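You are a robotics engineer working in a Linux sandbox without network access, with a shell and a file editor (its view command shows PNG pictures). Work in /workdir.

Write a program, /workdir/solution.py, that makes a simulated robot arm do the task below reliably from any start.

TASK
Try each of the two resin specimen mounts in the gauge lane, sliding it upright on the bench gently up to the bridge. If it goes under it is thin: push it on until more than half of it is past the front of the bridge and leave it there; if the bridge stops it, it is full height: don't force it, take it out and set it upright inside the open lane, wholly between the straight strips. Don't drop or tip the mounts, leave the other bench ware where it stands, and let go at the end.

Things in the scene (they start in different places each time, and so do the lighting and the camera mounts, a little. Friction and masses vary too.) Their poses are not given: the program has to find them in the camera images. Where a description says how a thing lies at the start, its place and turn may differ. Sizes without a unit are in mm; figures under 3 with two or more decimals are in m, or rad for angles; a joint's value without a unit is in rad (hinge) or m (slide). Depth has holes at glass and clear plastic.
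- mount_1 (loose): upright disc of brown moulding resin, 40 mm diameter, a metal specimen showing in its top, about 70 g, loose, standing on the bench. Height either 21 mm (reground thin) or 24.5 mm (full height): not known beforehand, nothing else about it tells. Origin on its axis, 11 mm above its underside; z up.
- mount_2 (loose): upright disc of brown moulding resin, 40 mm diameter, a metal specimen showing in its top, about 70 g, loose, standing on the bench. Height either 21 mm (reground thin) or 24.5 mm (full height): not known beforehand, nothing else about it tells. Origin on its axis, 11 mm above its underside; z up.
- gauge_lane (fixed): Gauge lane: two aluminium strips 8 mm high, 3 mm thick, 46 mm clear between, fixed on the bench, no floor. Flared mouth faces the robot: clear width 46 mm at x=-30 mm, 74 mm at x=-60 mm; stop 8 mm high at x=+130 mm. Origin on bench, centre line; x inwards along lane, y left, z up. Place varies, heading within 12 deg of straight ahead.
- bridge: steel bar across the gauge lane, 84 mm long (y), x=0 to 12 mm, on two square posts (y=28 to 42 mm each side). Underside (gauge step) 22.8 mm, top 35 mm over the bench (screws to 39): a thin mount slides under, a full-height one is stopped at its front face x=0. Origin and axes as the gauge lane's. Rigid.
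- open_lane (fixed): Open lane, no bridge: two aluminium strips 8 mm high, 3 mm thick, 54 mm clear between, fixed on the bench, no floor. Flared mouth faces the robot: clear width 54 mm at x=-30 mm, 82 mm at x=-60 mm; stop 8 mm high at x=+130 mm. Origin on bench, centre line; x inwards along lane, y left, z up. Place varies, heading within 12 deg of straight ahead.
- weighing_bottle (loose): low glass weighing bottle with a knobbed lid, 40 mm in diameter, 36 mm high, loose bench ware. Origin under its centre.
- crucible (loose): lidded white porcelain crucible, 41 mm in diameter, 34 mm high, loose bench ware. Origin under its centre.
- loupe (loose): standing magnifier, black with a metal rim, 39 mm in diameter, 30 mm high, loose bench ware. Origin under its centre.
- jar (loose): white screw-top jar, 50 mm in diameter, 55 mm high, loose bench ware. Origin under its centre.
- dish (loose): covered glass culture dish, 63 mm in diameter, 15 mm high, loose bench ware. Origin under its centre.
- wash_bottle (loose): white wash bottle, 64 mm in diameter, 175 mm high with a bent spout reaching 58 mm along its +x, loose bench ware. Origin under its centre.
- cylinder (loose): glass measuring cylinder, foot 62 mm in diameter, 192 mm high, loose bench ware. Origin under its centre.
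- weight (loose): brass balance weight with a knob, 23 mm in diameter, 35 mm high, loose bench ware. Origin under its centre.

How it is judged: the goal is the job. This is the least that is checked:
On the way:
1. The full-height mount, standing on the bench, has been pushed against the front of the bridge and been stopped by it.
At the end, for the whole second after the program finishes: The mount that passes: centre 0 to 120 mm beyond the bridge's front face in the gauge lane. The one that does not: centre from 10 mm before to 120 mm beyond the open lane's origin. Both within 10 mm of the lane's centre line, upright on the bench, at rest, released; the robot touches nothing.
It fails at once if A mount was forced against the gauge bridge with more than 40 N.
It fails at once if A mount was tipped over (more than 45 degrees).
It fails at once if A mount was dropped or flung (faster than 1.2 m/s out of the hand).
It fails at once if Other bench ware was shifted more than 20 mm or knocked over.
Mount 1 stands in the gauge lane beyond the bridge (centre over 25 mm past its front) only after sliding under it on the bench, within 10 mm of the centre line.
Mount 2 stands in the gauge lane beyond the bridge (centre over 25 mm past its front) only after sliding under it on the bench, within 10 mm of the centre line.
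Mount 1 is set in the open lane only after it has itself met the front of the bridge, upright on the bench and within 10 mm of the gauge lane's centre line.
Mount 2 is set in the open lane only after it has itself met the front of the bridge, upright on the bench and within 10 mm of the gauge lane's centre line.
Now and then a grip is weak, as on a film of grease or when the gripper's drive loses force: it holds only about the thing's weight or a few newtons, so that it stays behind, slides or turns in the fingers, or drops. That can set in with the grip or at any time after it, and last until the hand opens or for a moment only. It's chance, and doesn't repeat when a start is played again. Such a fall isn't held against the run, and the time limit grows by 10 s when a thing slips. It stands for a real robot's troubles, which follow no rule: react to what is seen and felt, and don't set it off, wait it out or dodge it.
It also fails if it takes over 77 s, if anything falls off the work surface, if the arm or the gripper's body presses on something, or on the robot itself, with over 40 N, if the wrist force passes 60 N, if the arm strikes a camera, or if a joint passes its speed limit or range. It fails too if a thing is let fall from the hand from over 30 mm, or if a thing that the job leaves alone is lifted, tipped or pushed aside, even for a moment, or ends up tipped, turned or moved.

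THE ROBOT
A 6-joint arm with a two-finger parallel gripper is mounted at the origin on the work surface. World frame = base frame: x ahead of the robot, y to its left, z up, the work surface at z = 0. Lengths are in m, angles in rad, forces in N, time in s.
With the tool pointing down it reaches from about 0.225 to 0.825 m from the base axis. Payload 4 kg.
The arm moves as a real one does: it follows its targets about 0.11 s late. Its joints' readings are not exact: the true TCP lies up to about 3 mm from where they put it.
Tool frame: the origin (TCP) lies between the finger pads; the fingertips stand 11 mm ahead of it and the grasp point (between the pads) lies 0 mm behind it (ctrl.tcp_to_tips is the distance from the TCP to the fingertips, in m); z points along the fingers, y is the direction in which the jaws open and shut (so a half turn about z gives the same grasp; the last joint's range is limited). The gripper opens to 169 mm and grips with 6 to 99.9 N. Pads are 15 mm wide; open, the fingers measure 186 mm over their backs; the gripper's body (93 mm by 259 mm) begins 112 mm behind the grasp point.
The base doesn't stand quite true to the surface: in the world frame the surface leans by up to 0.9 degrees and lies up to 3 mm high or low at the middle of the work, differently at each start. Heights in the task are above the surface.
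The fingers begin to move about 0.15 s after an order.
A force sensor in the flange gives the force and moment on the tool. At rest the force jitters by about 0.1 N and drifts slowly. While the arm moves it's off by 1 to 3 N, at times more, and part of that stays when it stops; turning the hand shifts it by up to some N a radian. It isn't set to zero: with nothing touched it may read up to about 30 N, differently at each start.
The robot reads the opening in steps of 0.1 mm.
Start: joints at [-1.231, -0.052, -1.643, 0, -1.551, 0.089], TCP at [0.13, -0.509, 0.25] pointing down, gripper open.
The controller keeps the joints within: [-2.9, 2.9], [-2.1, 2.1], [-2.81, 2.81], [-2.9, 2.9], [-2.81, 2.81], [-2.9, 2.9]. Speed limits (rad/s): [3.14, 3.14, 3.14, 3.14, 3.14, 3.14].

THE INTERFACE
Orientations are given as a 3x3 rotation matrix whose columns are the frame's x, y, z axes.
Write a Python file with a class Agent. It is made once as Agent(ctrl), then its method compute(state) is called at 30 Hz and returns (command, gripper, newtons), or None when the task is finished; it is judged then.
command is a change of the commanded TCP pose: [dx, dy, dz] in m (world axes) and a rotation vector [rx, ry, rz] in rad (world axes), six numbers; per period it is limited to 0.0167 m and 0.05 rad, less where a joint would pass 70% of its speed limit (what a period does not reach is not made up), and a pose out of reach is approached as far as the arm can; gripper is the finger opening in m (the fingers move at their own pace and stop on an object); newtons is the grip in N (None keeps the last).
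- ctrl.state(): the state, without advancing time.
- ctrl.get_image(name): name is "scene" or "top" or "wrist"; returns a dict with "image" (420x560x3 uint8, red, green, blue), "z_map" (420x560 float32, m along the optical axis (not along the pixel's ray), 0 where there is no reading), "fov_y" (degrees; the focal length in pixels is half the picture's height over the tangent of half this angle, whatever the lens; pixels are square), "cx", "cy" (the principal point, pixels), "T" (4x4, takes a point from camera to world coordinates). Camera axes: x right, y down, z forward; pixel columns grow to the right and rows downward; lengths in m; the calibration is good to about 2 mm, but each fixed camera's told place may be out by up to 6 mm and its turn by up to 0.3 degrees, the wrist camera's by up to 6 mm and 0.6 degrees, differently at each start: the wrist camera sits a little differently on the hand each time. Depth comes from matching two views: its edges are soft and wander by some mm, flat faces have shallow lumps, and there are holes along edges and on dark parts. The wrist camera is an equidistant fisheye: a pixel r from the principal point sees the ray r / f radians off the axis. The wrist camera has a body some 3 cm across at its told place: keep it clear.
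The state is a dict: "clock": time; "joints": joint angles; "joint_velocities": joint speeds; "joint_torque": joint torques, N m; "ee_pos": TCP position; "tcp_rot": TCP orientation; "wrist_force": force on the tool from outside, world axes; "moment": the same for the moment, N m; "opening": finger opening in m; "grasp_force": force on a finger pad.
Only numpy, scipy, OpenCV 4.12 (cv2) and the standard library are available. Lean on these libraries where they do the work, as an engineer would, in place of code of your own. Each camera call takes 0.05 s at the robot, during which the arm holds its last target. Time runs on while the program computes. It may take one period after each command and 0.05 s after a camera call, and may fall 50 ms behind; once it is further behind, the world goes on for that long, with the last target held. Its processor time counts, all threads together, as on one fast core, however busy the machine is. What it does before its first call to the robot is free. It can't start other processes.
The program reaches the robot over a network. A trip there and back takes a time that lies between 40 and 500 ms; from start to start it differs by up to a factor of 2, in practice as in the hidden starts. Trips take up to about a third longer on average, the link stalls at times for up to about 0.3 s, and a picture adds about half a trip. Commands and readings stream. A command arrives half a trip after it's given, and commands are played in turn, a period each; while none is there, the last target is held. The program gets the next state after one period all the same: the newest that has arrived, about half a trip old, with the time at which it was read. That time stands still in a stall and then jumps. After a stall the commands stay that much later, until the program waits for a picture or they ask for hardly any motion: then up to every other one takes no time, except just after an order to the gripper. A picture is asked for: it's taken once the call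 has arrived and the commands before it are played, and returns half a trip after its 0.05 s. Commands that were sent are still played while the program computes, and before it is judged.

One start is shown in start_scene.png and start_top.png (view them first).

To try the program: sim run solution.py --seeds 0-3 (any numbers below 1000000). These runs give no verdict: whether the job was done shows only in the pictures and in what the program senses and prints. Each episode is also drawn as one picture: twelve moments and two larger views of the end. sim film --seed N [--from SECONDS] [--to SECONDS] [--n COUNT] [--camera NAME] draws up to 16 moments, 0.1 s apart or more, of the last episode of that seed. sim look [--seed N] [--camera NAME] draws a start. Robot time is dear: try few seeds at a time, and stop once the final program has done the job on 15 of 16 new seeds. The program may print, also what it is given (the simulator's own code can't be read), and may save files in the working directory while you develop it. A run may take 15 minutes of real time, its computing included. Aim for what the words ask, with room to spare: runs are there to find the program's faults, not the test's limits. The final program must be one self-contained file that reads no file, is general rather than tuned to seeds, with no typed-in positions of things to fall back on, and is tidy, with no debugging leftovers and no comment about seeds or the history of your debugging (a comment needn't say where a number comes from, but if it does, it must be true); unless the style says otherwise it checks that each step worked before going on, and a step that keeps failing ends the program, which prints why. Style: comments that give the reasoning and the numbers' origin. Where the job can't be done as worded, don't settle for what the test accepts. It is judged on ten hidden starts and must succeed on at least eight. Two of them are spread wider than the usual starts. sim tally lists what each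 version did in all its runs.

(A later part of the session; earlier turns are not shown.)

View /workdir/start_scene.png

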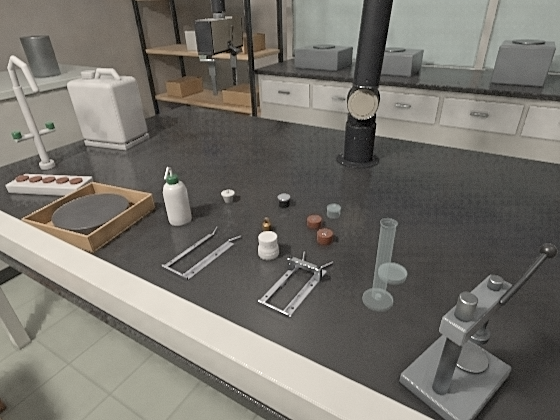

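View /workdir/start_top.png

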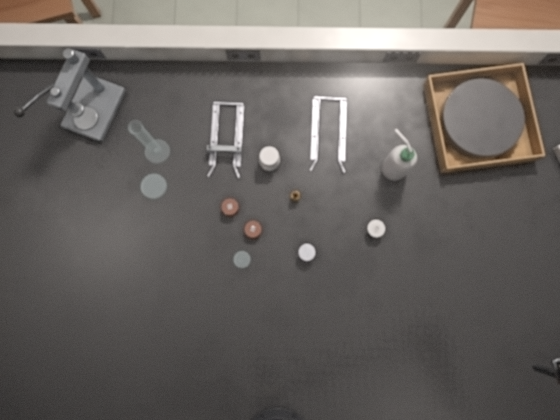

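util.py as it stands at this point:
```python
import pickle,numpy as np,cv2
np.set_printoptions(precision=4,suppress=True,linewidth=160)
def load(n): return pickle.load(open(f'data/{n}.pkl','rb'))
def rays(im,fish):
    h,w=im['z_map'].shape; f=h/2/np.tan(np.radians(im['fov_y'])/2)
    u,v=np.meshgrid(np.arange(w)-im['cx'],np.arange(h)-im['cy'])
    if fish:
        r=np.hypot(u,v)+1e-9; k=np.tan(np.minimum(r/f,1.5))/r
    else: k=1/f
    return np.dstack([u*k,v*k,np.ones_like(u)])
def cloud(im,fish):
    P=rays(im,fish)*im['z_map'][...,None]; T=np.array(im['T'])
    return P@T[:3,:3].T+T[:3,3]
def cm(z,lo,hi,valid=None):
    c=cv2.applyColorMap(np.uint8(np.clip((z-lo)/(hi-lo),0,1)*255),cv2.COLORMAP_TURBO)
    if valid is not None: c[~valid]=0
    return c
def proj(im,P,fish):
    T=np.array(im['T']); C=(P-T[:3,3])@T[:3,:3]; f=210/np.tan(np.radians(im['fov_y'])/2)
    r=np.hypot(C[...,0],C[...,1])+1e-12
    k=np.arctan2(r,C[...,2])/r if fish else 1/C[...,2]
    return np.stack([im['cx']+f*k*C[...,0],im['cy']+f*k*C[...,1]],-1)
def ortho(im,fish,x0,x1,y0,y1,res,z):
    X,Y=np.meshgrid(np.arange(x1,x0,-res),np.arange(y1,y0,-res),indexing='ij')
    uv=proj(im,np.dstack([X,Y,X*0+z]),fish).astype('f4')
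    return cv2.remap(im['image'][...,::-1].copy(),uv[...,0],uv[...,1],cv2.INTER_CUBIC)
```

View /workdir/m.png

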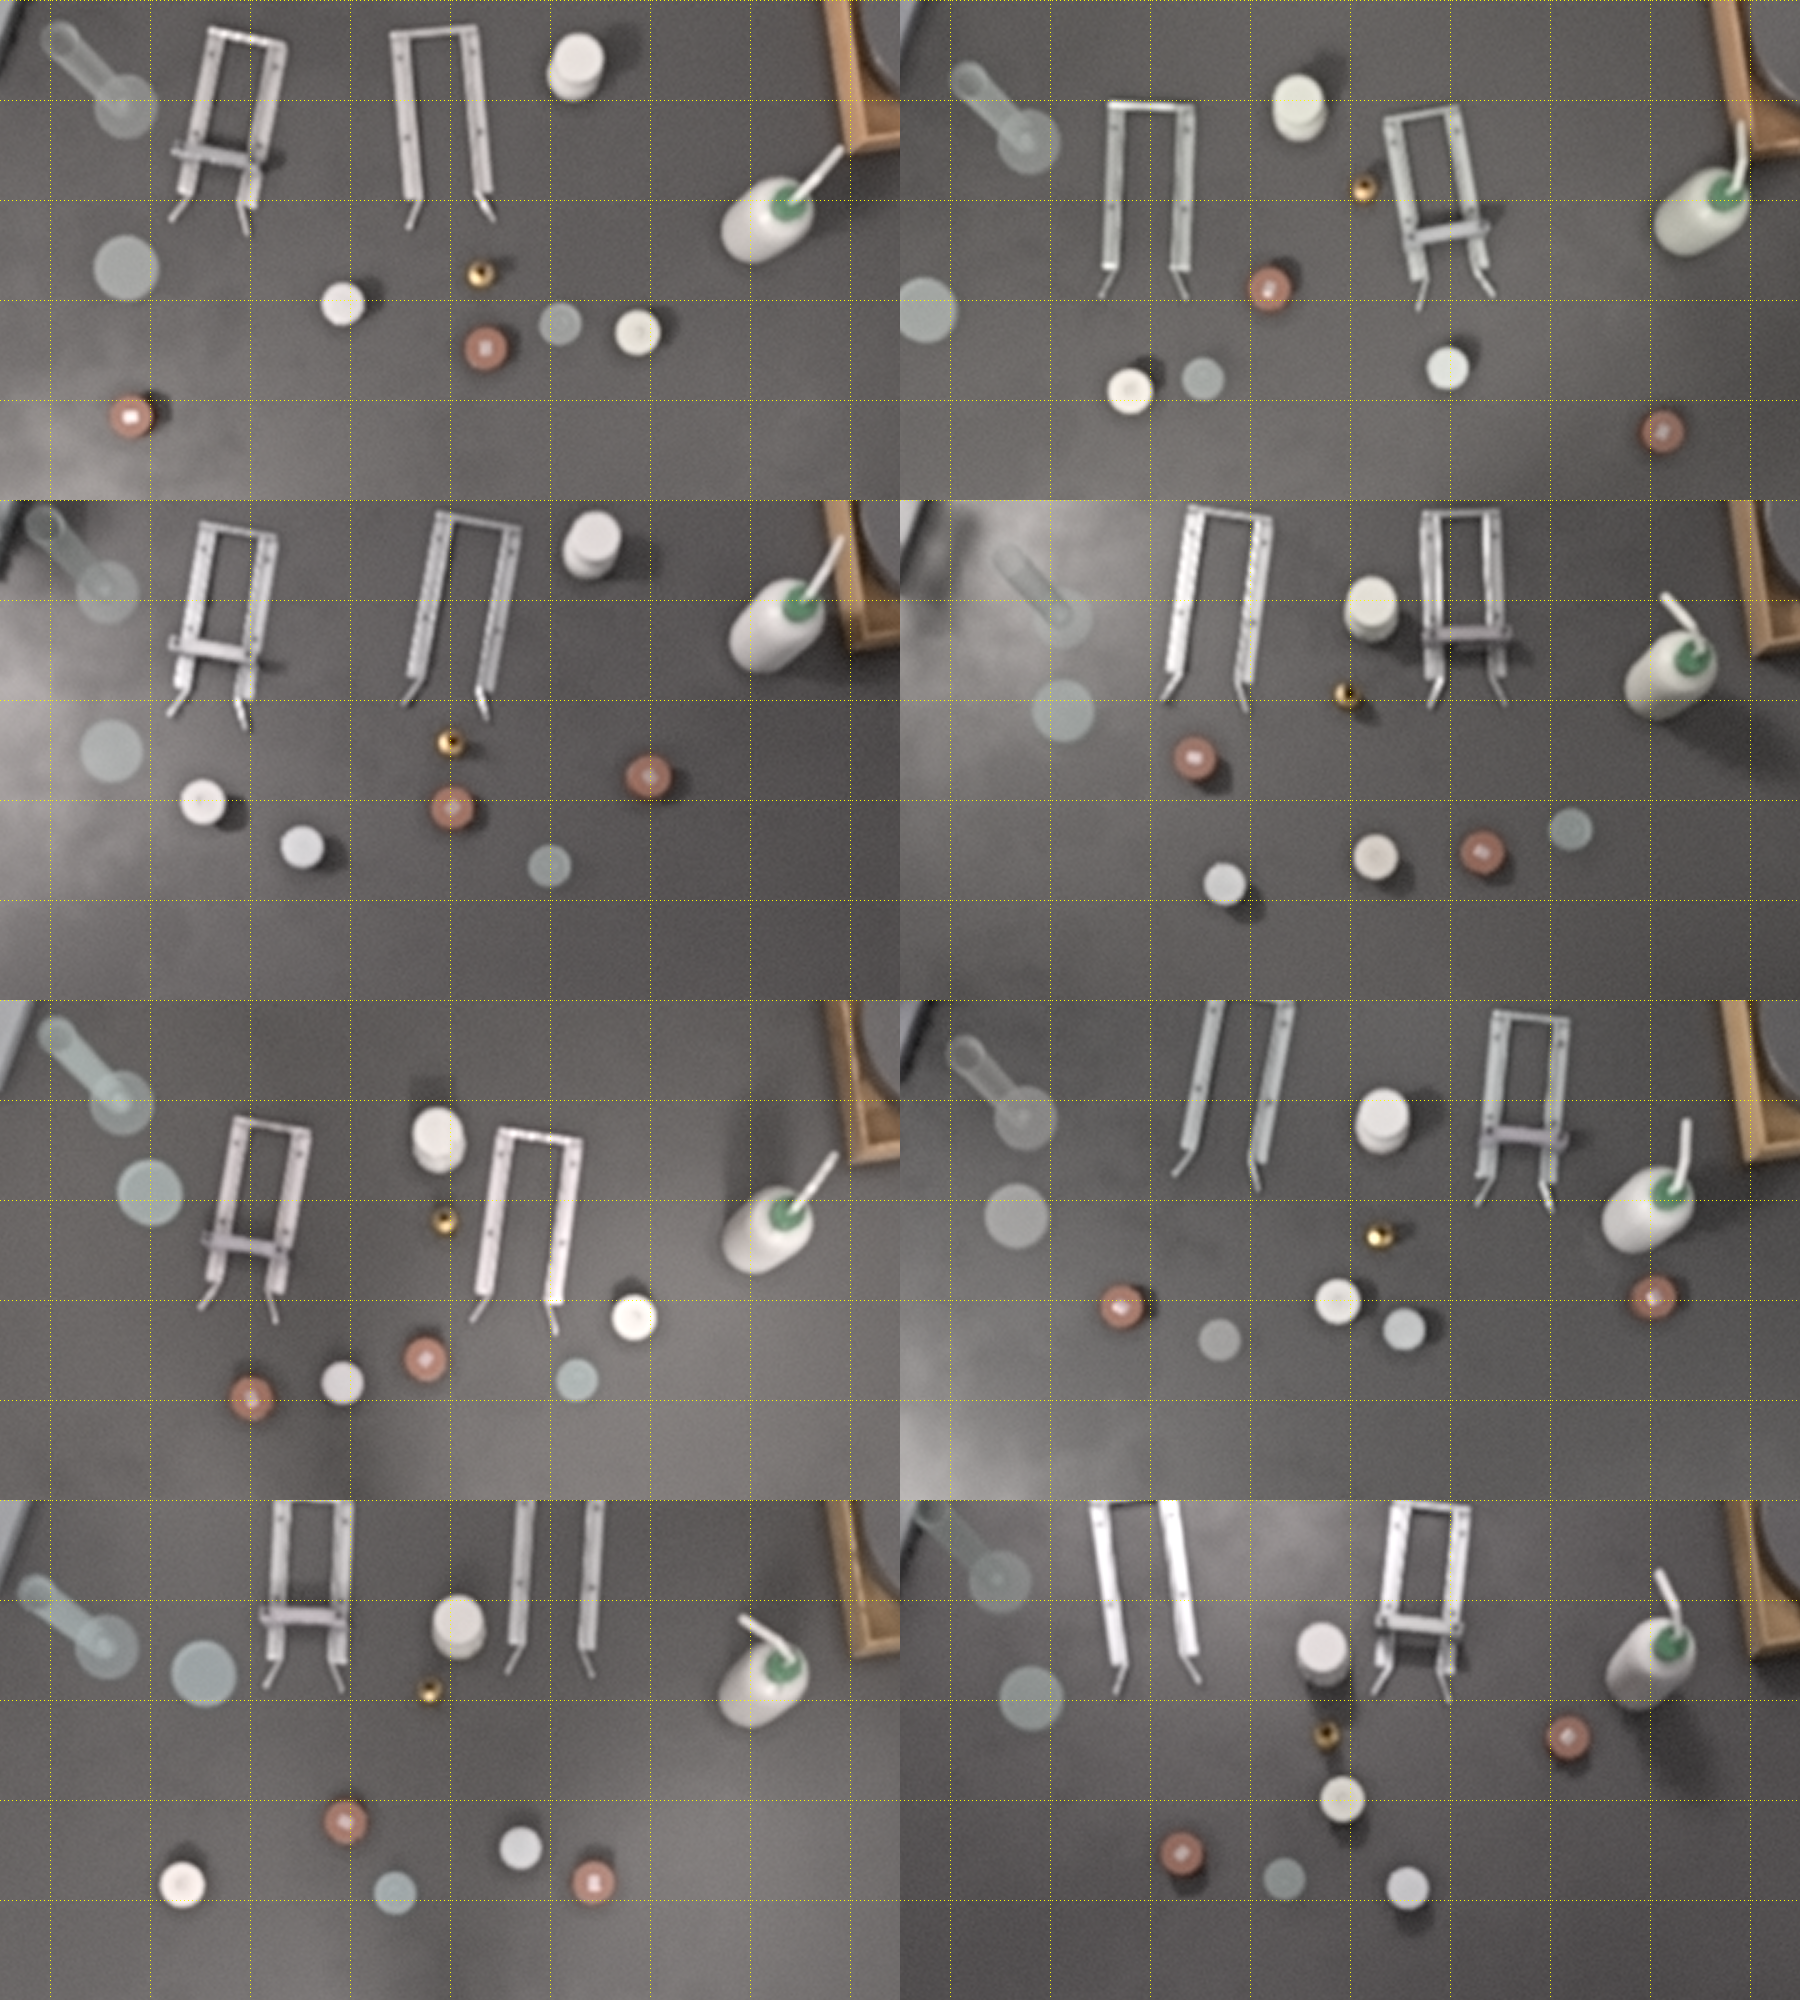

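```bash
cd /workdir; cat > probe.py <<'E'
import pickle,numpy as np
from scipy.spatial.transform import Rotation as Ro
def down(yaw,tilt=0): return Ro.from_euler('z',yaw).as_matrix()@np.diag([1.,-1,-1])@Ro.from_euler('y',tilt).as_matrix()
class Agent:
    def __init__(s,ctrl): s.c=ctrl; s.g=None; s.o=.169; s.n=6; s.log=[]; s.im={}; s.tag=''
    def compute(s,st):
        s.st=st
        if s.g is None: s.p=st['ee_pos'].copy(); s.R=st['tcp_rot'].copy(); s.g=s.run()
        s.log.append((s.tag,s.p.copy(),s.R.copy(),s.o,st))
        c=next(s.g,None)
        if c is None:
            pickle.dump((s.log,s.im),open('data/probe.pkl','wb')); return None
        return c,s.o,s.n
    def step(s,p,R):
        c=np.r_[p-s.p,Ro.from_matrix(R@s.R.T).as_rotvec()]; s.p=p;s.R=R; return c
    def move(s,p,R=None,v=.35):
        p=np.array(p,float); R=s.R if R is None else R; p0,R0=s.p,s.R; w=Ro.from_matrix(R@R0.T).as_rotvec()
        n=int(30*max(1.5*np.linalg.norm(p-p0)/v,1.5*np.linalg.norm(w)/1.3,.4))
        for i in range(1,n+1):
            t=i/n; t=t*t*(3-2*t); yield s.step(p0+t*(p-p0),Ro.from_rotvec(t*w).as_matrix()@R0)
    def wait(s,t):
        for i in range(int(t*30)): yield np.zeros(6)
    def snap(s,k,cams=('wrist',)):
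        yield from s.wait(.4)
        for n in cams: s.im[k+'_'+n]=s.c.get_image(n); s.im[k+'_'+n]['st']=s.c.state()
    def guard(s,d,v,F,L):
        yield from s.wait(.7); f0=s.st['wrist_force'].copy(); d=np.array(d,float)
        for i in range(int(L/v*30)):
            if -(s.st['wrist_force']-f0)@d>F: break
            yield s.step(s.p+d*v/30,s.R)
        yield from s.wait(.8)
    def run(s):
        yield from s.move([.35,-.4,.27],down(-.8))
        s.o=.06
        yield from s.move([.60,-.05,.15],down(0)); yield from s.snap('a',('wrist','scene','top'))
        yield from s.move([.60,-.11,.07],down(0)); yield from s.snap('b',('wrist','scene'))
        s.o=0
        yield from s.move([.60,-.11,.07],down(1.57)); yield from s.snap('c',('wrist','scene'))
        s.o=.02
        yield from s.move([.63,-.112,.033]); s.tag='bridge'
        yield from s.guard([1,0,0],.004,14,.018); yield from s.snap('d',('wrist','scene'))
        s.tag='';yield from s.move([.62,-.112,.033]); s.o=0
        yield from s.move([.62,-.112,.1])
        yield from s.move([.45,.04,.1],down(0)); yield from s.snap('e')
        yield from s.move([.53,.04,.022]); s.tag='bench'
        yield from s.guard([0,0,-1],.004,6,.02); yield from s.snap('f')
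        s.tag='';yield from s.move([.53,.04,.25])
        yield from s.move([.72,.05,.27],down(.5)); yield from s.snap('g',('scene','top'))
        s.o=.06
        yield from s.move([.72,.05,.27],down(2.07)); yield from s.snap('h',('scene','top'))
E
sim run probe.py --seeds 3; python3 -c "
from util import *
log,im=load('probe')
for tag in('bridge','bench'):
  L=[l for l in log if l[0]==tag]; print(tag)
  for l in L[::4]: print(round(l[4]['clock'],2),l[1],l[4]['ee_pos'],l[4]['wrist_force']-L[18][4]['wrist_force'],round(l[4]['opening'],4),round(l[4]['grasp_force'],2))
a=[v['image'][...,::-1] for v in im.values()];print(list(im));a+=[a[0]*0]*(15-len(a))
cv2.imwrite('m.png',np.vstack([np.hstack(a[i:i+3]) for i in range(0,15,3)]))
"
```

View /workdir/m.png

```text
seed 3: ran (30.71 s, 0.12 s of it while the program computed)
  peaks (forces smoothed over 0.04 s; joint_speed as a share of its limit): {'wrist_N': 14.78, 'joint_speed': 0.5}
seed 3 drawn, picture: /workdir/pics/film_9_3.png
1 run
bridge
7.78 [ 0.63  -0.112  0.033] [ 0.6151 -0.1126  0.0478] [-0.3    -0.7117 -0.4464] 0.019 0.0
7.92 [ 0.63  -0.112  0.033] [ 0.6254 -0.1136  0.0344] [ 0.6895  0.073  -1.0768] 0.0199 0.0
8.04 [ 0.63  -0.112  0.033] [ 0.6273 -0.1134  0.0332] [0.2867 0.5172 0.1256] 0.0199 0.0
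8.18 [ 0.63  -0.112  0.033] [ 0.628  -0.1131  0.0336] [ 0.2359 -0.1884 -0.0148] 0.0201 0.0
8.31 [ 0.63  -0.112  0.033] [ 0.6281 -0.1128  0.0335] [-0.0763  0.1724 -0.1428] 0.0201 0.0
8.45 [ 0.63  -0.112  0.033] [ 0.6281 -0.1127  0.0334] [ 0.1186  0.1503 -0.2511] 0.0201 0.0
8.58 [ 0.6305 -0.112   0.033 ] [ 0.6281 -0.1127  0.0333] [ 0.0686  0.1716 -0.1519] 0.0201 0.0
8.72 [ 0.6311 -0.112   0.033 ] [ 0.6286 -0.1127  0.0332] [-0.2233  0.3741 -0.2829] 0.0201 0.0
8.85 [ 0.6316 -0.112   0.033 ] [ 0.6292 -0.1127  0.0332] [ 0.062   0.1344 -0.2047] 0.0201 0.0
8.97 [ 0.6321 -0.112   0.033 ] [ 0.6299 -0.1127  0.0332] [ 0.1051  0.3266 -0.0141] 0.0201 0.0
9.11 [ 0.6327 -0.112   0.033 ] [ 0.6303 -0.1127  0.0332] [ 0.0242  0.7553 -0.3432] 0.0201 0.0
9.24 [ 0.6332 -0.112   0.033 ] [ 0.6307 -0.1127  0.0332] [-0.1309  0.3283 -0.3076] 0.0201 0.0
9.38 [ 0.6337 -0.112   0.033 ] [ 0.6311 -0.1127  0.0332] [-0.0959  0.5209 -0.3103] 0.0201 0.0
9.51 [ 0.6343 -0.112   0.033 ] [ 0.6316 -0.1127  0.0332] [ 0.085   0.476  -0.1939] 0.0201 0.0
9.64 [ 0.6348 -0.112   0.033 ] [ 0.6321 -0.1126  0.0332] [-0.2163  0.6658 -0.2607] 0.0201 0.0
9.77 [ 0.6353 -0.112   0.033 ] [ 0.6323 -0.1126  0.0332] [0.1248 0.2972 0.1985] 0.0201 0.14
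9.91 [ 0.6359 -0.112   0.033 ] [ 0.6323 -0.1125  0.0332] [-0.0942  0.2621  0.1514] 0.0201 0.07
10.04 [ 0.6364 -0.112   0.033 ] [ 0.6324 -0.1126  0.0331] [-2.5135  0.7304  1.5819] 0.0199 1.31
10.18 [ 0.6369 -0.112   0.033 ] [ 0.6325 -0.1126  0.0331] [-5.521   1.0586  3.7169] 0.0199 2.87
10.32 [ 0.6375 -0.112   0.033 ] [ 0.6326 -0.1126  0.0331] [-6.9816  1.1241  4.5342] 0.0199 3.57
10.45 [ 0.638 -0.112  0.033] [ 0.6326 -0.1126  0.0331] [-8.0897  1.3346  5.468 ] 0.0199 4.18
10.58 [ 0.6385 -0.112   0.033 ] [ 0.6326 -0.1126  0.0332] [-9.0249  1.5975  6.4467] 0.0199 4.79
10.71 [ 0.6391 -0.112   0.033 ] [ 0.6327 -0.1126  0.0332] [-10.4831   1.7295   7.4747] 0.0199 5.37
10.85 [ 0.6396 -0.112   0.033 ] [ 0.6327 -0.1126  0.0332] [-11.4718   1.9157   8.0207] 0.0199 6.03
10.98 [ 0.6401 -0.112   0.033 ] [ 0.633  -0.1126  0.0332] [-11.8302   2.0129   8.3549] 0.0193 6.16
11.08 [ 0.6407 -0.112   0.033 ] [ 0.6334 -0.1126  0.0332] [-11.691    2.213    8.0114] 0.0185 6.16
11.25 [ 0.6412 -0.112   0.033 ] [ 0.634  -0.1126  0.0332] [-12.1223   2.116    8.255 ] 0.0173 6.15
11.38 [ 0.6417 -0.112   0.033 ] [ 0.6343 -0.1126  0.0332] [-12.0773   2.1812   8.2739] 0.0166 6.16
11.51 [ 0.6423 -0.112   0.033 ] [ 0.6348 -0.1126  0.0332] [-12.1109   2.085    7.9645] 0.0156 6.16
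11.65 [ 0.6428 -0.112   0.033 ] [ 0.6354 -0.1126  0.0332] [-12.0426   2.0072   8.1089] 0.0145 6.15
11.78 [ 0.6433 -0.112   0.033 ] [ 0.6359 -0.1126  0.0332] [-12.0353   2.0216   8.0746] 0.0135 6.16
11.92 [ 0.6439 -0.112   0.033 ] [ 0.6364 -0.1126  0.0332] [-11.7746   2.0829   8.066 ] 0.0124 6.15
12.05 [ 0.6444 -0.112   0.033 ] [ 0.637  -0.1126  0.0332] [-12.0755   1.9075   7.875 ] 0.0114 6.16
12.18 [ 0.6449 -0.112   0.033 ] [ 0.6374 -0.1126  0.0332] [-11.7713   2.1798   8.3256] 0.0103 6.15
12.31 [ 0.6455 -0.112   0.033 ] [ 0.638  -0.1126  0.0332] [-11.8024   2.0491   8.1334] 0.0092 6.15
12.43 [ 0.646 -0.112  0.033] [ 0.6385 -0.1126  0.0332] [-11.9581   2.0383   7.9574] 0.0083 6.15
12.57 [ 0.6465 -0.112   0.033 ] [ 0.639  -0.1126  0.0332] [-11.8736   2.1309   8.2316] 0.0071 6.15
12.71 [ 0.6471 -0.112   0.033 ] [ 0.6395 -0.1127  0.0331] [-12.0179   2.1104   7.8793] 0.0062 6.15
12.84 [ 0.6476 -0.112   0.033 ] [ 0.6401 -0.1127  0.0332] [-12.1222   2.2869   8.1367] 0.0051 6.15
12.98 [ 0.648 -0.112  0.033] [ 0.6406 -0.1127  0.0331] [-11.8539   2.0635   8.0548] 0.004 6.15
13.1 [ 0.648 -0.112  0.033] [ 0.6411 -0.1127  0.0331] [-12.1596   2.037    8.0418] 0.003 6.15
13.25 [ 0.648 -0.112  0.033] [ 0.6414 -0.1127  0.0331] [-11.8655   2.0309   8.0688] 0.0025 6.15
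13.38 [ 0.648 -0.112  0.033] [ 0.6414 -0.1127  0.0331] [-12.0267   2.1214   8.1892] 0.0025 6.15
13.51 [ 0.648 -0.112  0.033] [ 0.6414 -0.1127  0.0331] [-12.0676   2.0265   8.0618] 0.0025 6.15
13.64 [ 0.648 -0.112  0.033] [ 0.6414 -0.1127  0.0331] [-11.8434   2.2685   8.2002] 0.0025 6.15
13.78 [ 0.648 -0.112  0.033] [ 0.6414 -0.1127  0.0331] [-12.1303   1.9077   7.8894] 0.0025 6.15
13.91 [ 0.648 -0.112  0.033] [ 0.6414 -0.1127  0.0331] [-11.9893   2.2014   7.939 ] 0.0025 6.15
14.05 [ 0.648 -0.112  0.033] [ 0.6414 -0.1127  0.0331] [-11.9042   1.986    7.9935] 0.0025 6.15
bench
18.06 [0.53  0.04  0.022] [0.5059 0.0401 0.0418] [ 1.5589  0.9531 -0.9362] 0.0005 0.0
18.2 [0.53  0.04  0.022] [0.5232 0.0381 0.0225] [ 1.1958 -0.0923 -1.4535] 0.0005 0.0
18.33 [0.53  0.04  0.022] [0.5266 0.0385 0.0217] [0.0822 0.4443 0.6524] 0.0005 0.0
18.48 [0.53  0.04  0.022] [0.5278 0.0387 0.0225] [-0.1438 -0.0732 -0.0022] 0.0005 0.0
18.6 [0.53  0.04  0.022] [0.528  0.0387 0.0226] [-0.1829 -0.0941  0.0208] 0.0005 0.0
18.74 [0.53  0.04  0.022] [0.5281 0.0387 0.0224] [-0.1177 -0.0995  0.0489] 0.0005 0.0
18.88 [0.53   0.04   0.0215] [0.5281 0.0388 0.0223] [-0.1304 -0.0228  0.1044] 0.0005 0.0
19.01 [0.53   0.04   0.0209] [0.5282 0.0389 0.022 ] [-0.1299 -0.1266  0.0387] 0.0005 0.0
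19.12 [0.53   0.04   0.0204] [0.5284 0.0391 0.0217] [-0.2526  0.0464  0.1704] 0.0005 0.0
19.27 [0.53   0.04   0.0199] [0.5287 0.0392 0.0213] [-0.5553 -0.0371  0.508 ] 0.0005 0.0
19.39 [0.53   0.04   0.0193] [0.5289 0.0393 0.021 ] [-0.1272 -0.3364  0.2545] 0.0005 0.0
19.54 [0.53   0.04   0.0188] [0.5292 0.0395 0.0206] [-0.0788 -0.1557  0.3358] 0.0005 0.0
19.68 [0.53   0.04   0.0183] [0.5291 0.0395 0.02  ] [0.0474 0.1107 0.5875] 0.0005 0.0
19.81 [0.53   0.04   0.0177] [0.5285 0.0394 0.0191] [ 0.2743 -0.2041  0.6885] 0.0005 0.0
19.93 [0.53   0.04   0.0172] [0.5283 0.0393 0.0183] [-0.1895  0.3322  0.7511] 0.0005 0.0
20.07 [0.53   0.04   0.0167] [0.5281 0.0393 0.0177] [-0.0645  0.3891  0.4937] 0.0005 0.0
20.21 [0.53   0.04   0.0161] [0.528  0.0394 0.0171] [-0.0963  0.1177  0.7269] 0.0005 0.0
20.34 [0.53   0.04   0.0156] [0.528  0.0394 0.0165] [-0.1875  0.1155  0.6664] 0.0005 0.0
20.48 [0.53   0.04   0.0151] [0.528  0.0394 0.016 ] [-0.1059  0.123   0.4375] 0.0005 0.0
20.61 [0.53   0.04   0.0145] [0.528  0.0394 0.0154] [0.1925 0.4236 0.9116] 0.0005 0.0
20.73 [0.53  0.04  0.014] [0.528  0.0394 0.0149] [-0.4351  0.0616  0.6283] 0.0005 0.0
20.88 [0.53   0.04   0.0135] [0.528  0.0394 0.0144] [0.1017 0.2924 0.7593] 0.0005 0.0
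21.0 [0.53   0.04   0.0129] [0.528  0.0394 0.0139] [0.0298 0.3466 0.6689] 0.0005 0.0
21.12 [0.53   0.04   0.0124] [0.528  0.0394 0.0134] [0.0586 0.2399 0.555 ] 0.0005 0.0
21.27 [0.53   0.04   0.0119] [0.528  0.0394 0.0128] [0.0549 0.0959 0.4195] 0.0005 0.0
21.4 [0.53   0.04   0.0113] [0.528  0.0394 0.0123] [-0.0511 -0.1963  0.8684] 0.0005 0.0
21.53 [0.53   0.04   0.0108] [0.528  0.0394 0.0117] [-0.1215 -0.0062  0.5224] 0.0005 0.0
21.67 [0.53   0.04   0.0103] [0.528  0.0394 0.0112] [-0.0067  0.261   0.7284] 0.0005 0.0
21.81 [0.53   0.04   0.0097] [0.528  0.0394 0.0106] [0.079  0.1319 1.0318] 0.0005 0.0
21.93 [0.53   0.04   0.0092] [0.528  0.0394 0.0101] [0.0081 0.0206 1.2704] 0.0005 0.0
22.07 [0.53   0.04   0.0087] [0.528  0.0394 0.0096] [0.0179 0.0835 0.5682] 0.0005 0.0
22.2 [0.53   0.04   0.0081] [0.528  0.0394 0.0091] [-0.1173  0.278   0.5874] 0.0005 0.0
22.34 [0.53   0.04   0.0076] [0.528  0.0394 0.0085] [-0.0393  0.5069  0.8711] 0.0005 0.0
22.47 [0.53   0.04   0.0071] [0.528  0.0394 0.008 ] [-0.0793  0.2012  0.9502] 0.0005 0.0
22.61 [0.53   0.04   0.0065] [0.528  0.0394 0.0074] [ 0.0791 -0.0883  0.7448] 0.0005 0.0
22.73 [0.53  0.04  0.006] [0.528  0.0394 0.0072] [-0.249   0.1791  3.29  ] 0.0005 1.2
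22.88 [0.53   0.04   0.0055] [0.528  0.0394 0.0071] [-0.1357  0.2822  6.6445] 0.0005 3.0
23.01 [0.53   0.04   0.0055] [0.528  0.0394 0.0071] [-0.1316  0.0429  9.2413] 0.0005 4.21
23.14 [0.53   0.04   0.0055] [0.528  0.0394 0.0071] [-0.4866  0.1956  9.4316] 0.0005 4.28
23.27 [0.53   0.04   0.0055] [0.528  0.0394 0.0071] [-0.3762  0.1615  9.3124] 0.0005 4.29
23.4 [0.53   0.04   0.0055] [0.528  0.0394 0.0071] [-0.2605  0.1968  9.2465] 0.0005 4.3
23.54 [0.53   0.04   0.0055] [0.528  0.0394 0.0071] [-0.3822  0.2301  9.3157] 0.0005 4.29
23.68 [0.53   0.04   0.0055] [0.528  0.0394 0.0071] [-0.4399  0.2503  9.4142] 0.0005 4.29
23.81 [0.53   0.04   0.0055] [0.528  0.0394 0.0071] [-0.4611  0.2453  9.4507] 0.0005 4.29
23.93 [0.53   0.04   0.0055] [0.528  0.0394 0.0071] [-0.2065  0.0312  9.4048] 0.0005 4.29
24.07 [0.53   0.04   0.0055] [0.528  0.0394 0.0071] [-0.4701  0.4149  9.1937] 0.0005 4.29
['a_wrist', 'a_scene', 'a_top', 'b_wrist', 'b_scene', 'c_wrist', 'c_scene', 'd_wrist', 'd_scene', 'e_wrist', 'f_wrist', 'g_scene', 'g_top', 'h_scene', 'h_top']
```

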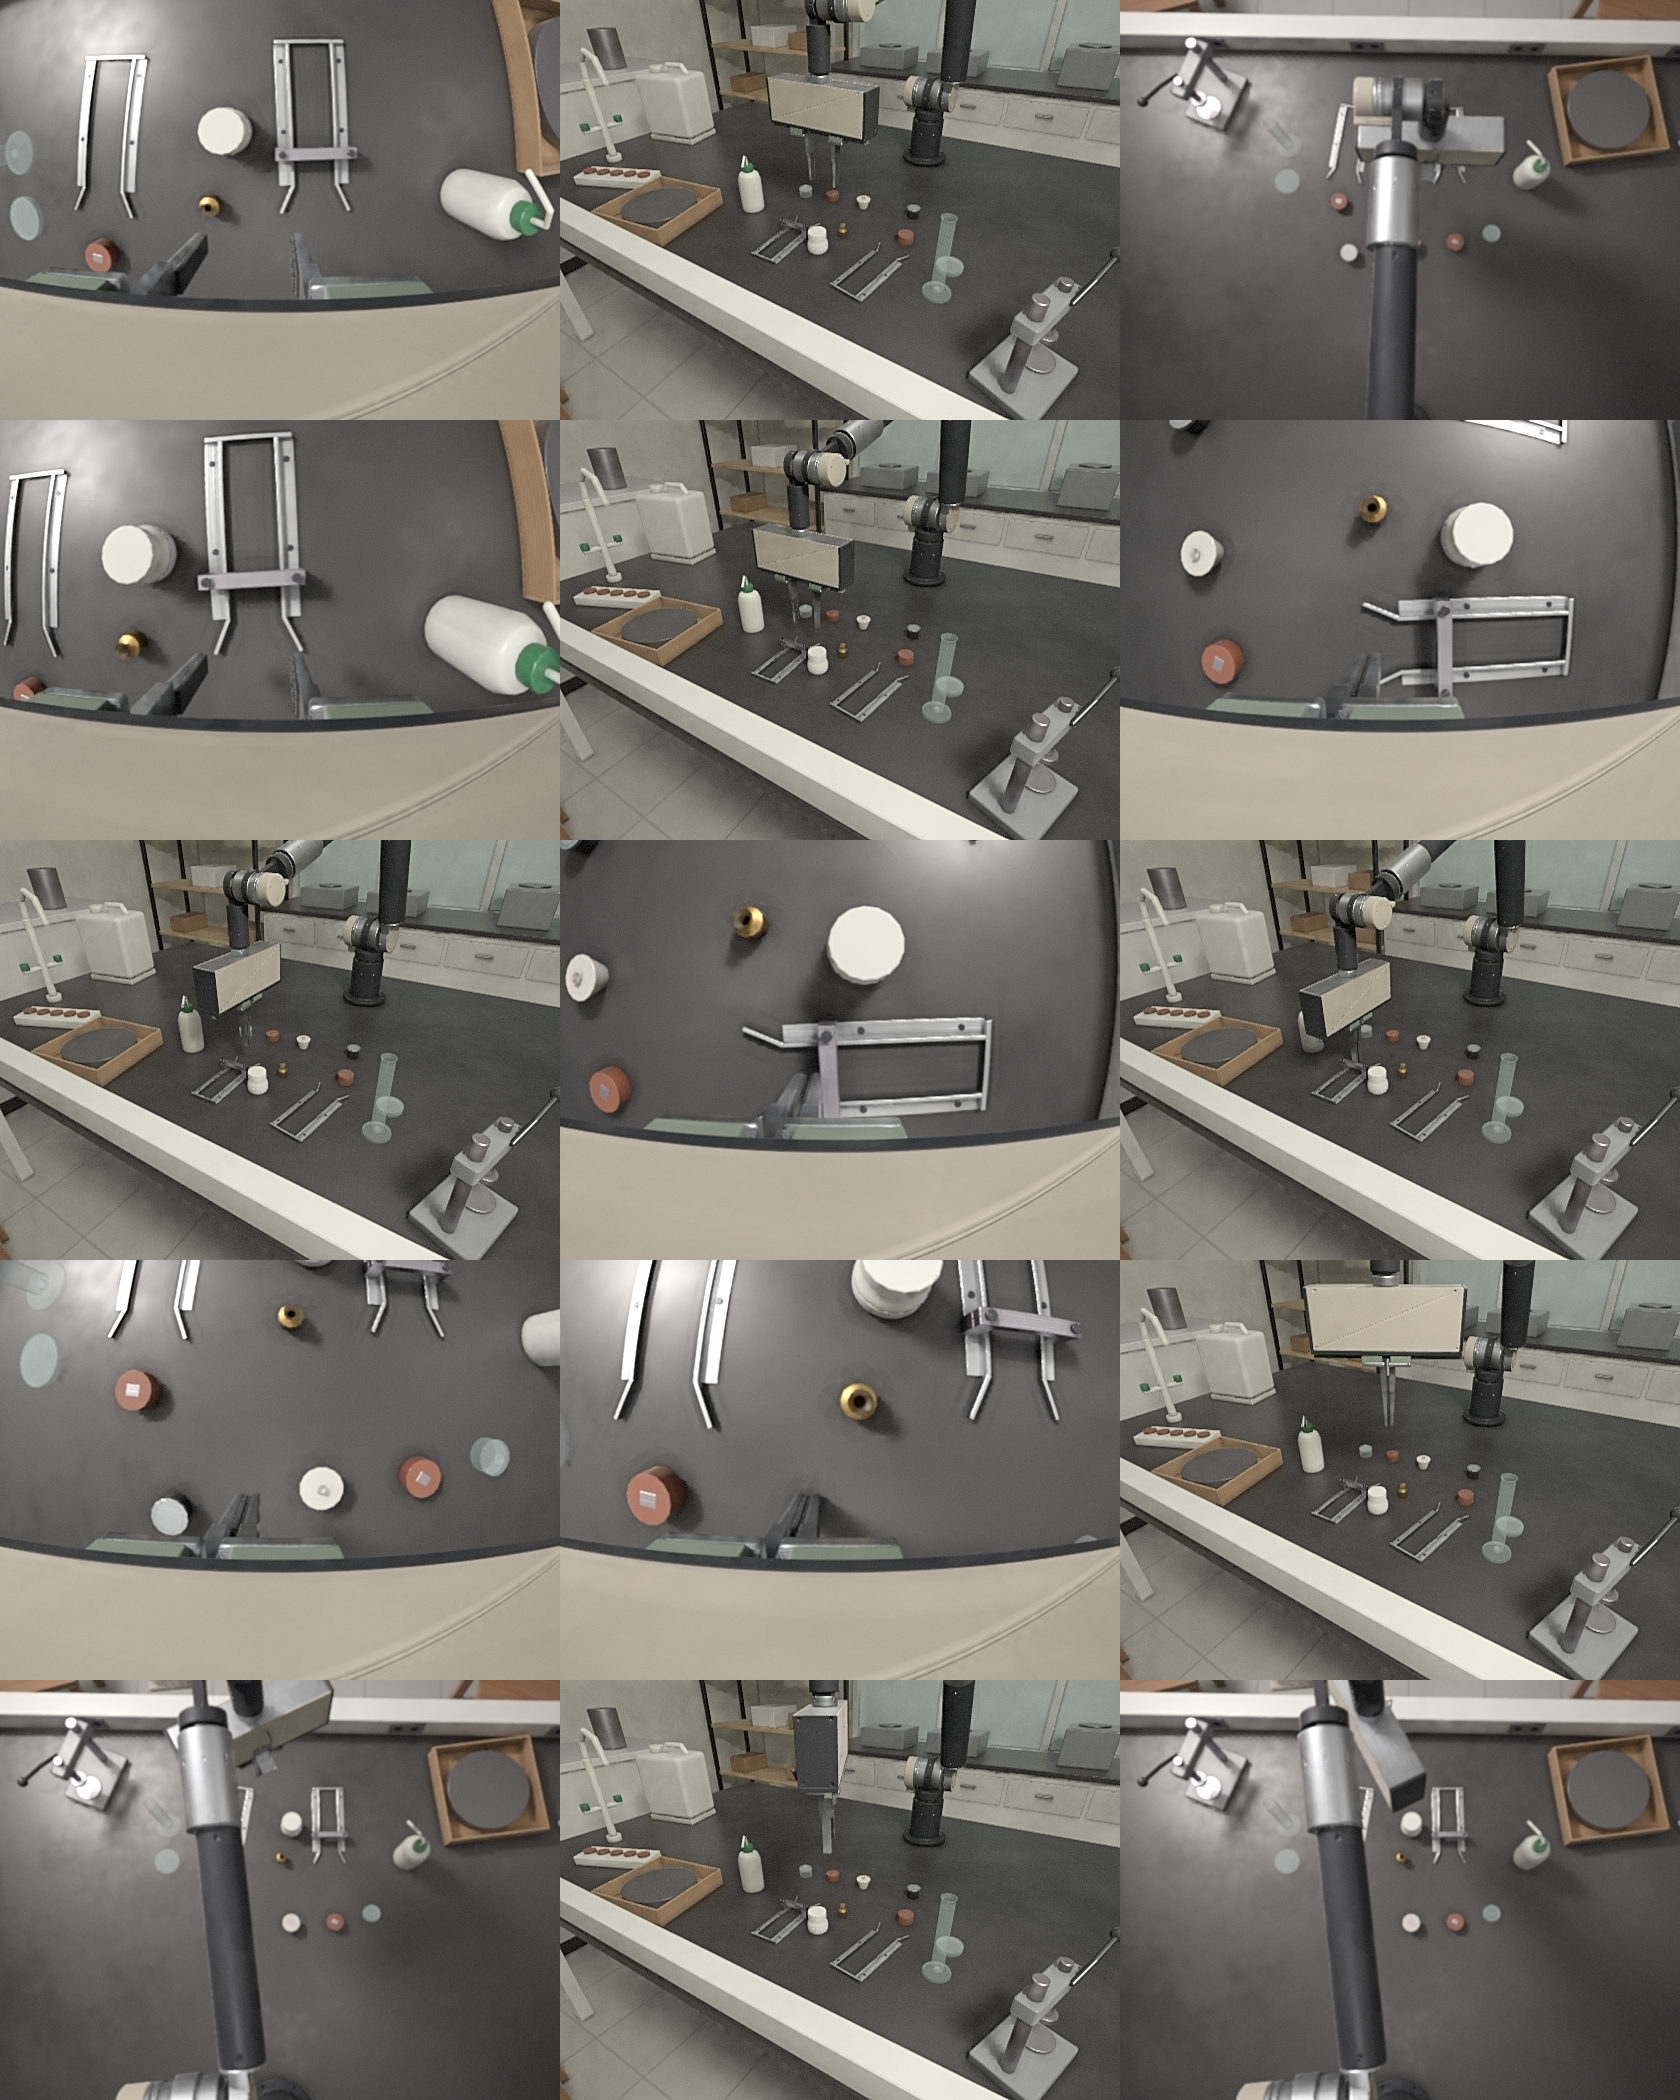

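```bash
cd /workdir; python3 -c "
from util import *
log,im=load('probe')
def crop(k,x,y,w,h,s,g=1): return np.uint8(255*(cv2.resize(im[k]['image'][y:y+h,x:x+w,::-1],None,fx=s,fy=s,interpolation=cv2.INTER_CUBIC)/255)**g)
r1=np.hstack([crop('g_scene',220,80,100,100,6,.6),crop('h_scene',220,90,100,100,6,.6),crop('b_wrist',130,200,200,200,3,.6)])
r2=np.hstack([ortho(im['b_wrist'],1,.57,.81,-.2,-.02,.0003,0.)[:800,:600],ortho(im['a_wrist'],1,.57,.81,.04,.22,.0003,0.)[:800,:600],cv2.resize(cm(cloud(im['b_wrist'],1)[:300,120:345,2],-.01,.07,im['b_wrist']['z_map'][:300,120:345]>0),(600,800),interpolation=0)])
cv2.imwrite('m.png',np.vstack([r1,r2]))
for k in 'abcef':
  I=im[k+'_wrist'];P=cloud(I,1);st=I['st'];Q=(P-st['ee_pos'])@st['tcp_rot']
  ok=(I['z_map']>0)&(abs(P[...,2])<.012)&(P[...,0]<.82)&(P[...,0]>.3)&(abs(P[...,1])<.3)
  A=np.c_[P[ok][:,:2]-[.53,.04],np.ones(ok.sum())];z=P[ok][:,2];w=np.ones(len(z),bool)
  for i in range(5):
    c=np.linalg.lstsq(A[w],z[w],rcond=None)[0];w=abs(A@c-z)<.002
  print(k,c,np.std((A@c-z)[w]),st['ee_pos'])
I=im['b_wrist'];P=cloud(I,1);st=I['st'];Q=(P-st['ee_pos'])@st['tcp_rot']
for z in np.arange(.02,-.1,-.008):
  for sg in(-1,1):
    m=(I['z_map']>0)&(abs(Q[...,2]-z)<.004)&(abs(Q[...,0])<.03)&(abs(Q[...,1]*sg-.045)<.035)
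    if m.sum()>3: print(round(z,3),sg,m.sum(),np.percentile(Q[m][:,0],[5,50,95]),np.percentile(Q[m][:,1],[3,50,97]))
"
```

View /workdir/m.png

```text
a [0.005  0.0093 0.001 ] 0.000783373809737139 [ 0.5979 -0.0508  0.1503]
b [0.005  0.0099 0.0013] 0.0007512534459186462 [ 0.5986 -0.1097  0.0704]
c [ 0.0051  0.0006 -0.0001] 0.0007344631485795176 [ 0.5979 -0.1106  0.07  ]
e [ 0.005   0.0082 -0.0004] 0.0007357302194047993 [0.4483 0.0392 0.1009]
f [ 0.0053  0.0084 -0.    ] 0.0007016676998908986 [0.528  0.0394 0.0071]
0.02 -1 8 [-0.0144 -0.0004  0.0017] [-0.0573 -0.0393 -0.033 ]
0.02 1 5 [-0.0083 -0.0008  0.0019] [0.031  0.0344 0.0397]
0.012 -1 22 [-0.0256 -0.0064  0.0043] [-0.0558 -0.0325 -0.031 ]
0.012 1 14 [-0.0091  0.0018  0.0048] [0.0305 0.0352 0.0398]
0.004 -1 35 [-0.0114  0.0039  0.0058] [-0.049  -0.0322 -0.0296]
0.004 1 24 [-0.0162  0.0043  0.006 ] [0.0303 0.0345 0.051 ]
-0.004 -1 86 [-0.0081  0.0032  0.006 ] [-0.0497 -0.0308 -0.0288]
-0.004 1 43 [-0.0072  0.0057  0.0063] [0.0302 0.0348 0.0403]
-0.012 -1 95 [-0.0092  0.0044  0.0064] [-0.0395 -0.03   -0.0283]
-0.012 1 55 [-0.0157  0.0058  0.0065] [0.0306 0.035  0.0676]
-0.02 -1 121 [-0.0084  0.0041  0.0068] [-0.0423 -0.0297 -0.0283]
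-0.02 1 61 [0.0003 0.006  0.0067] [0.0304 0.0336 0.0396]
-0.028 -1 112 [-0.007   0.0051  0.0071] [-0.0452 -0.0299 -0.0285]
-0.028 1 86 [-0.0036  0.0059  0.0066] [0.0302 0.0341 0.0397]
-0.036 -1 154 [-0.0083  0.0055  0.0072] [-0.0514 -0.0302 -0.0284]
-0.036 1 90 [-0.0109  0.006   0.007 ] [0.03   0.0341 0.0428]
-0.044 -1 173 [-0.0085  0.0049  0.0069] [-0.0386 -0.0296 -0.0285]
-0.044 1 118 [-0.003   0.0064  0.0072] [0.0304 0.0349 0.0413]
-0.052 -1 179 [-0.0075  0.005   0.0072] [-0.0394 -0.0297 -0.0282]
-0.052 1 90 [-0.0118  0.0063  0.0074] [0.0302 0.0332 0.0418]
-0.06 -1 258 [-0.0056  0.0027  0.0081] [-0.0434 -0.0298 -0.0285]
-0.06 1 137 [-0.0061  0.0032  0.0104] [0.0305 0.0319 0.0393]
-0.068 -1 274 [-0.0048  0.0046  0.0116] [-0.0387 -0.0319 -0.0293]
-0.068 1 152 [-0.0022  0.011   0.0117] [0.0323 0.0353 0.0419]
-0.076 -1 246 [-0.0011  0.0088  0.0117] [-0.0398 -0.0321 -0.0313]
-0.076 1 149 [0.003  0.0111 0.0116] [0.0331 0.0361 0.0417]
-0.084 -1 250 [0.003  0.0107 0.0117] [-0.0427 -0.0323 -0.0308]
-0.084 1 76 [0.0052 0.0113 0.0125] [0.0332 0.0345 0.059 ]
-0.092 -1 216 [0.0071 0.0111 0.012 ] [-0.0449 -0.0341 -0.0308]
-0.092 1 75 [0.0084 0.0117 0.0171] [0.0332 0.0344 0.0618]
```

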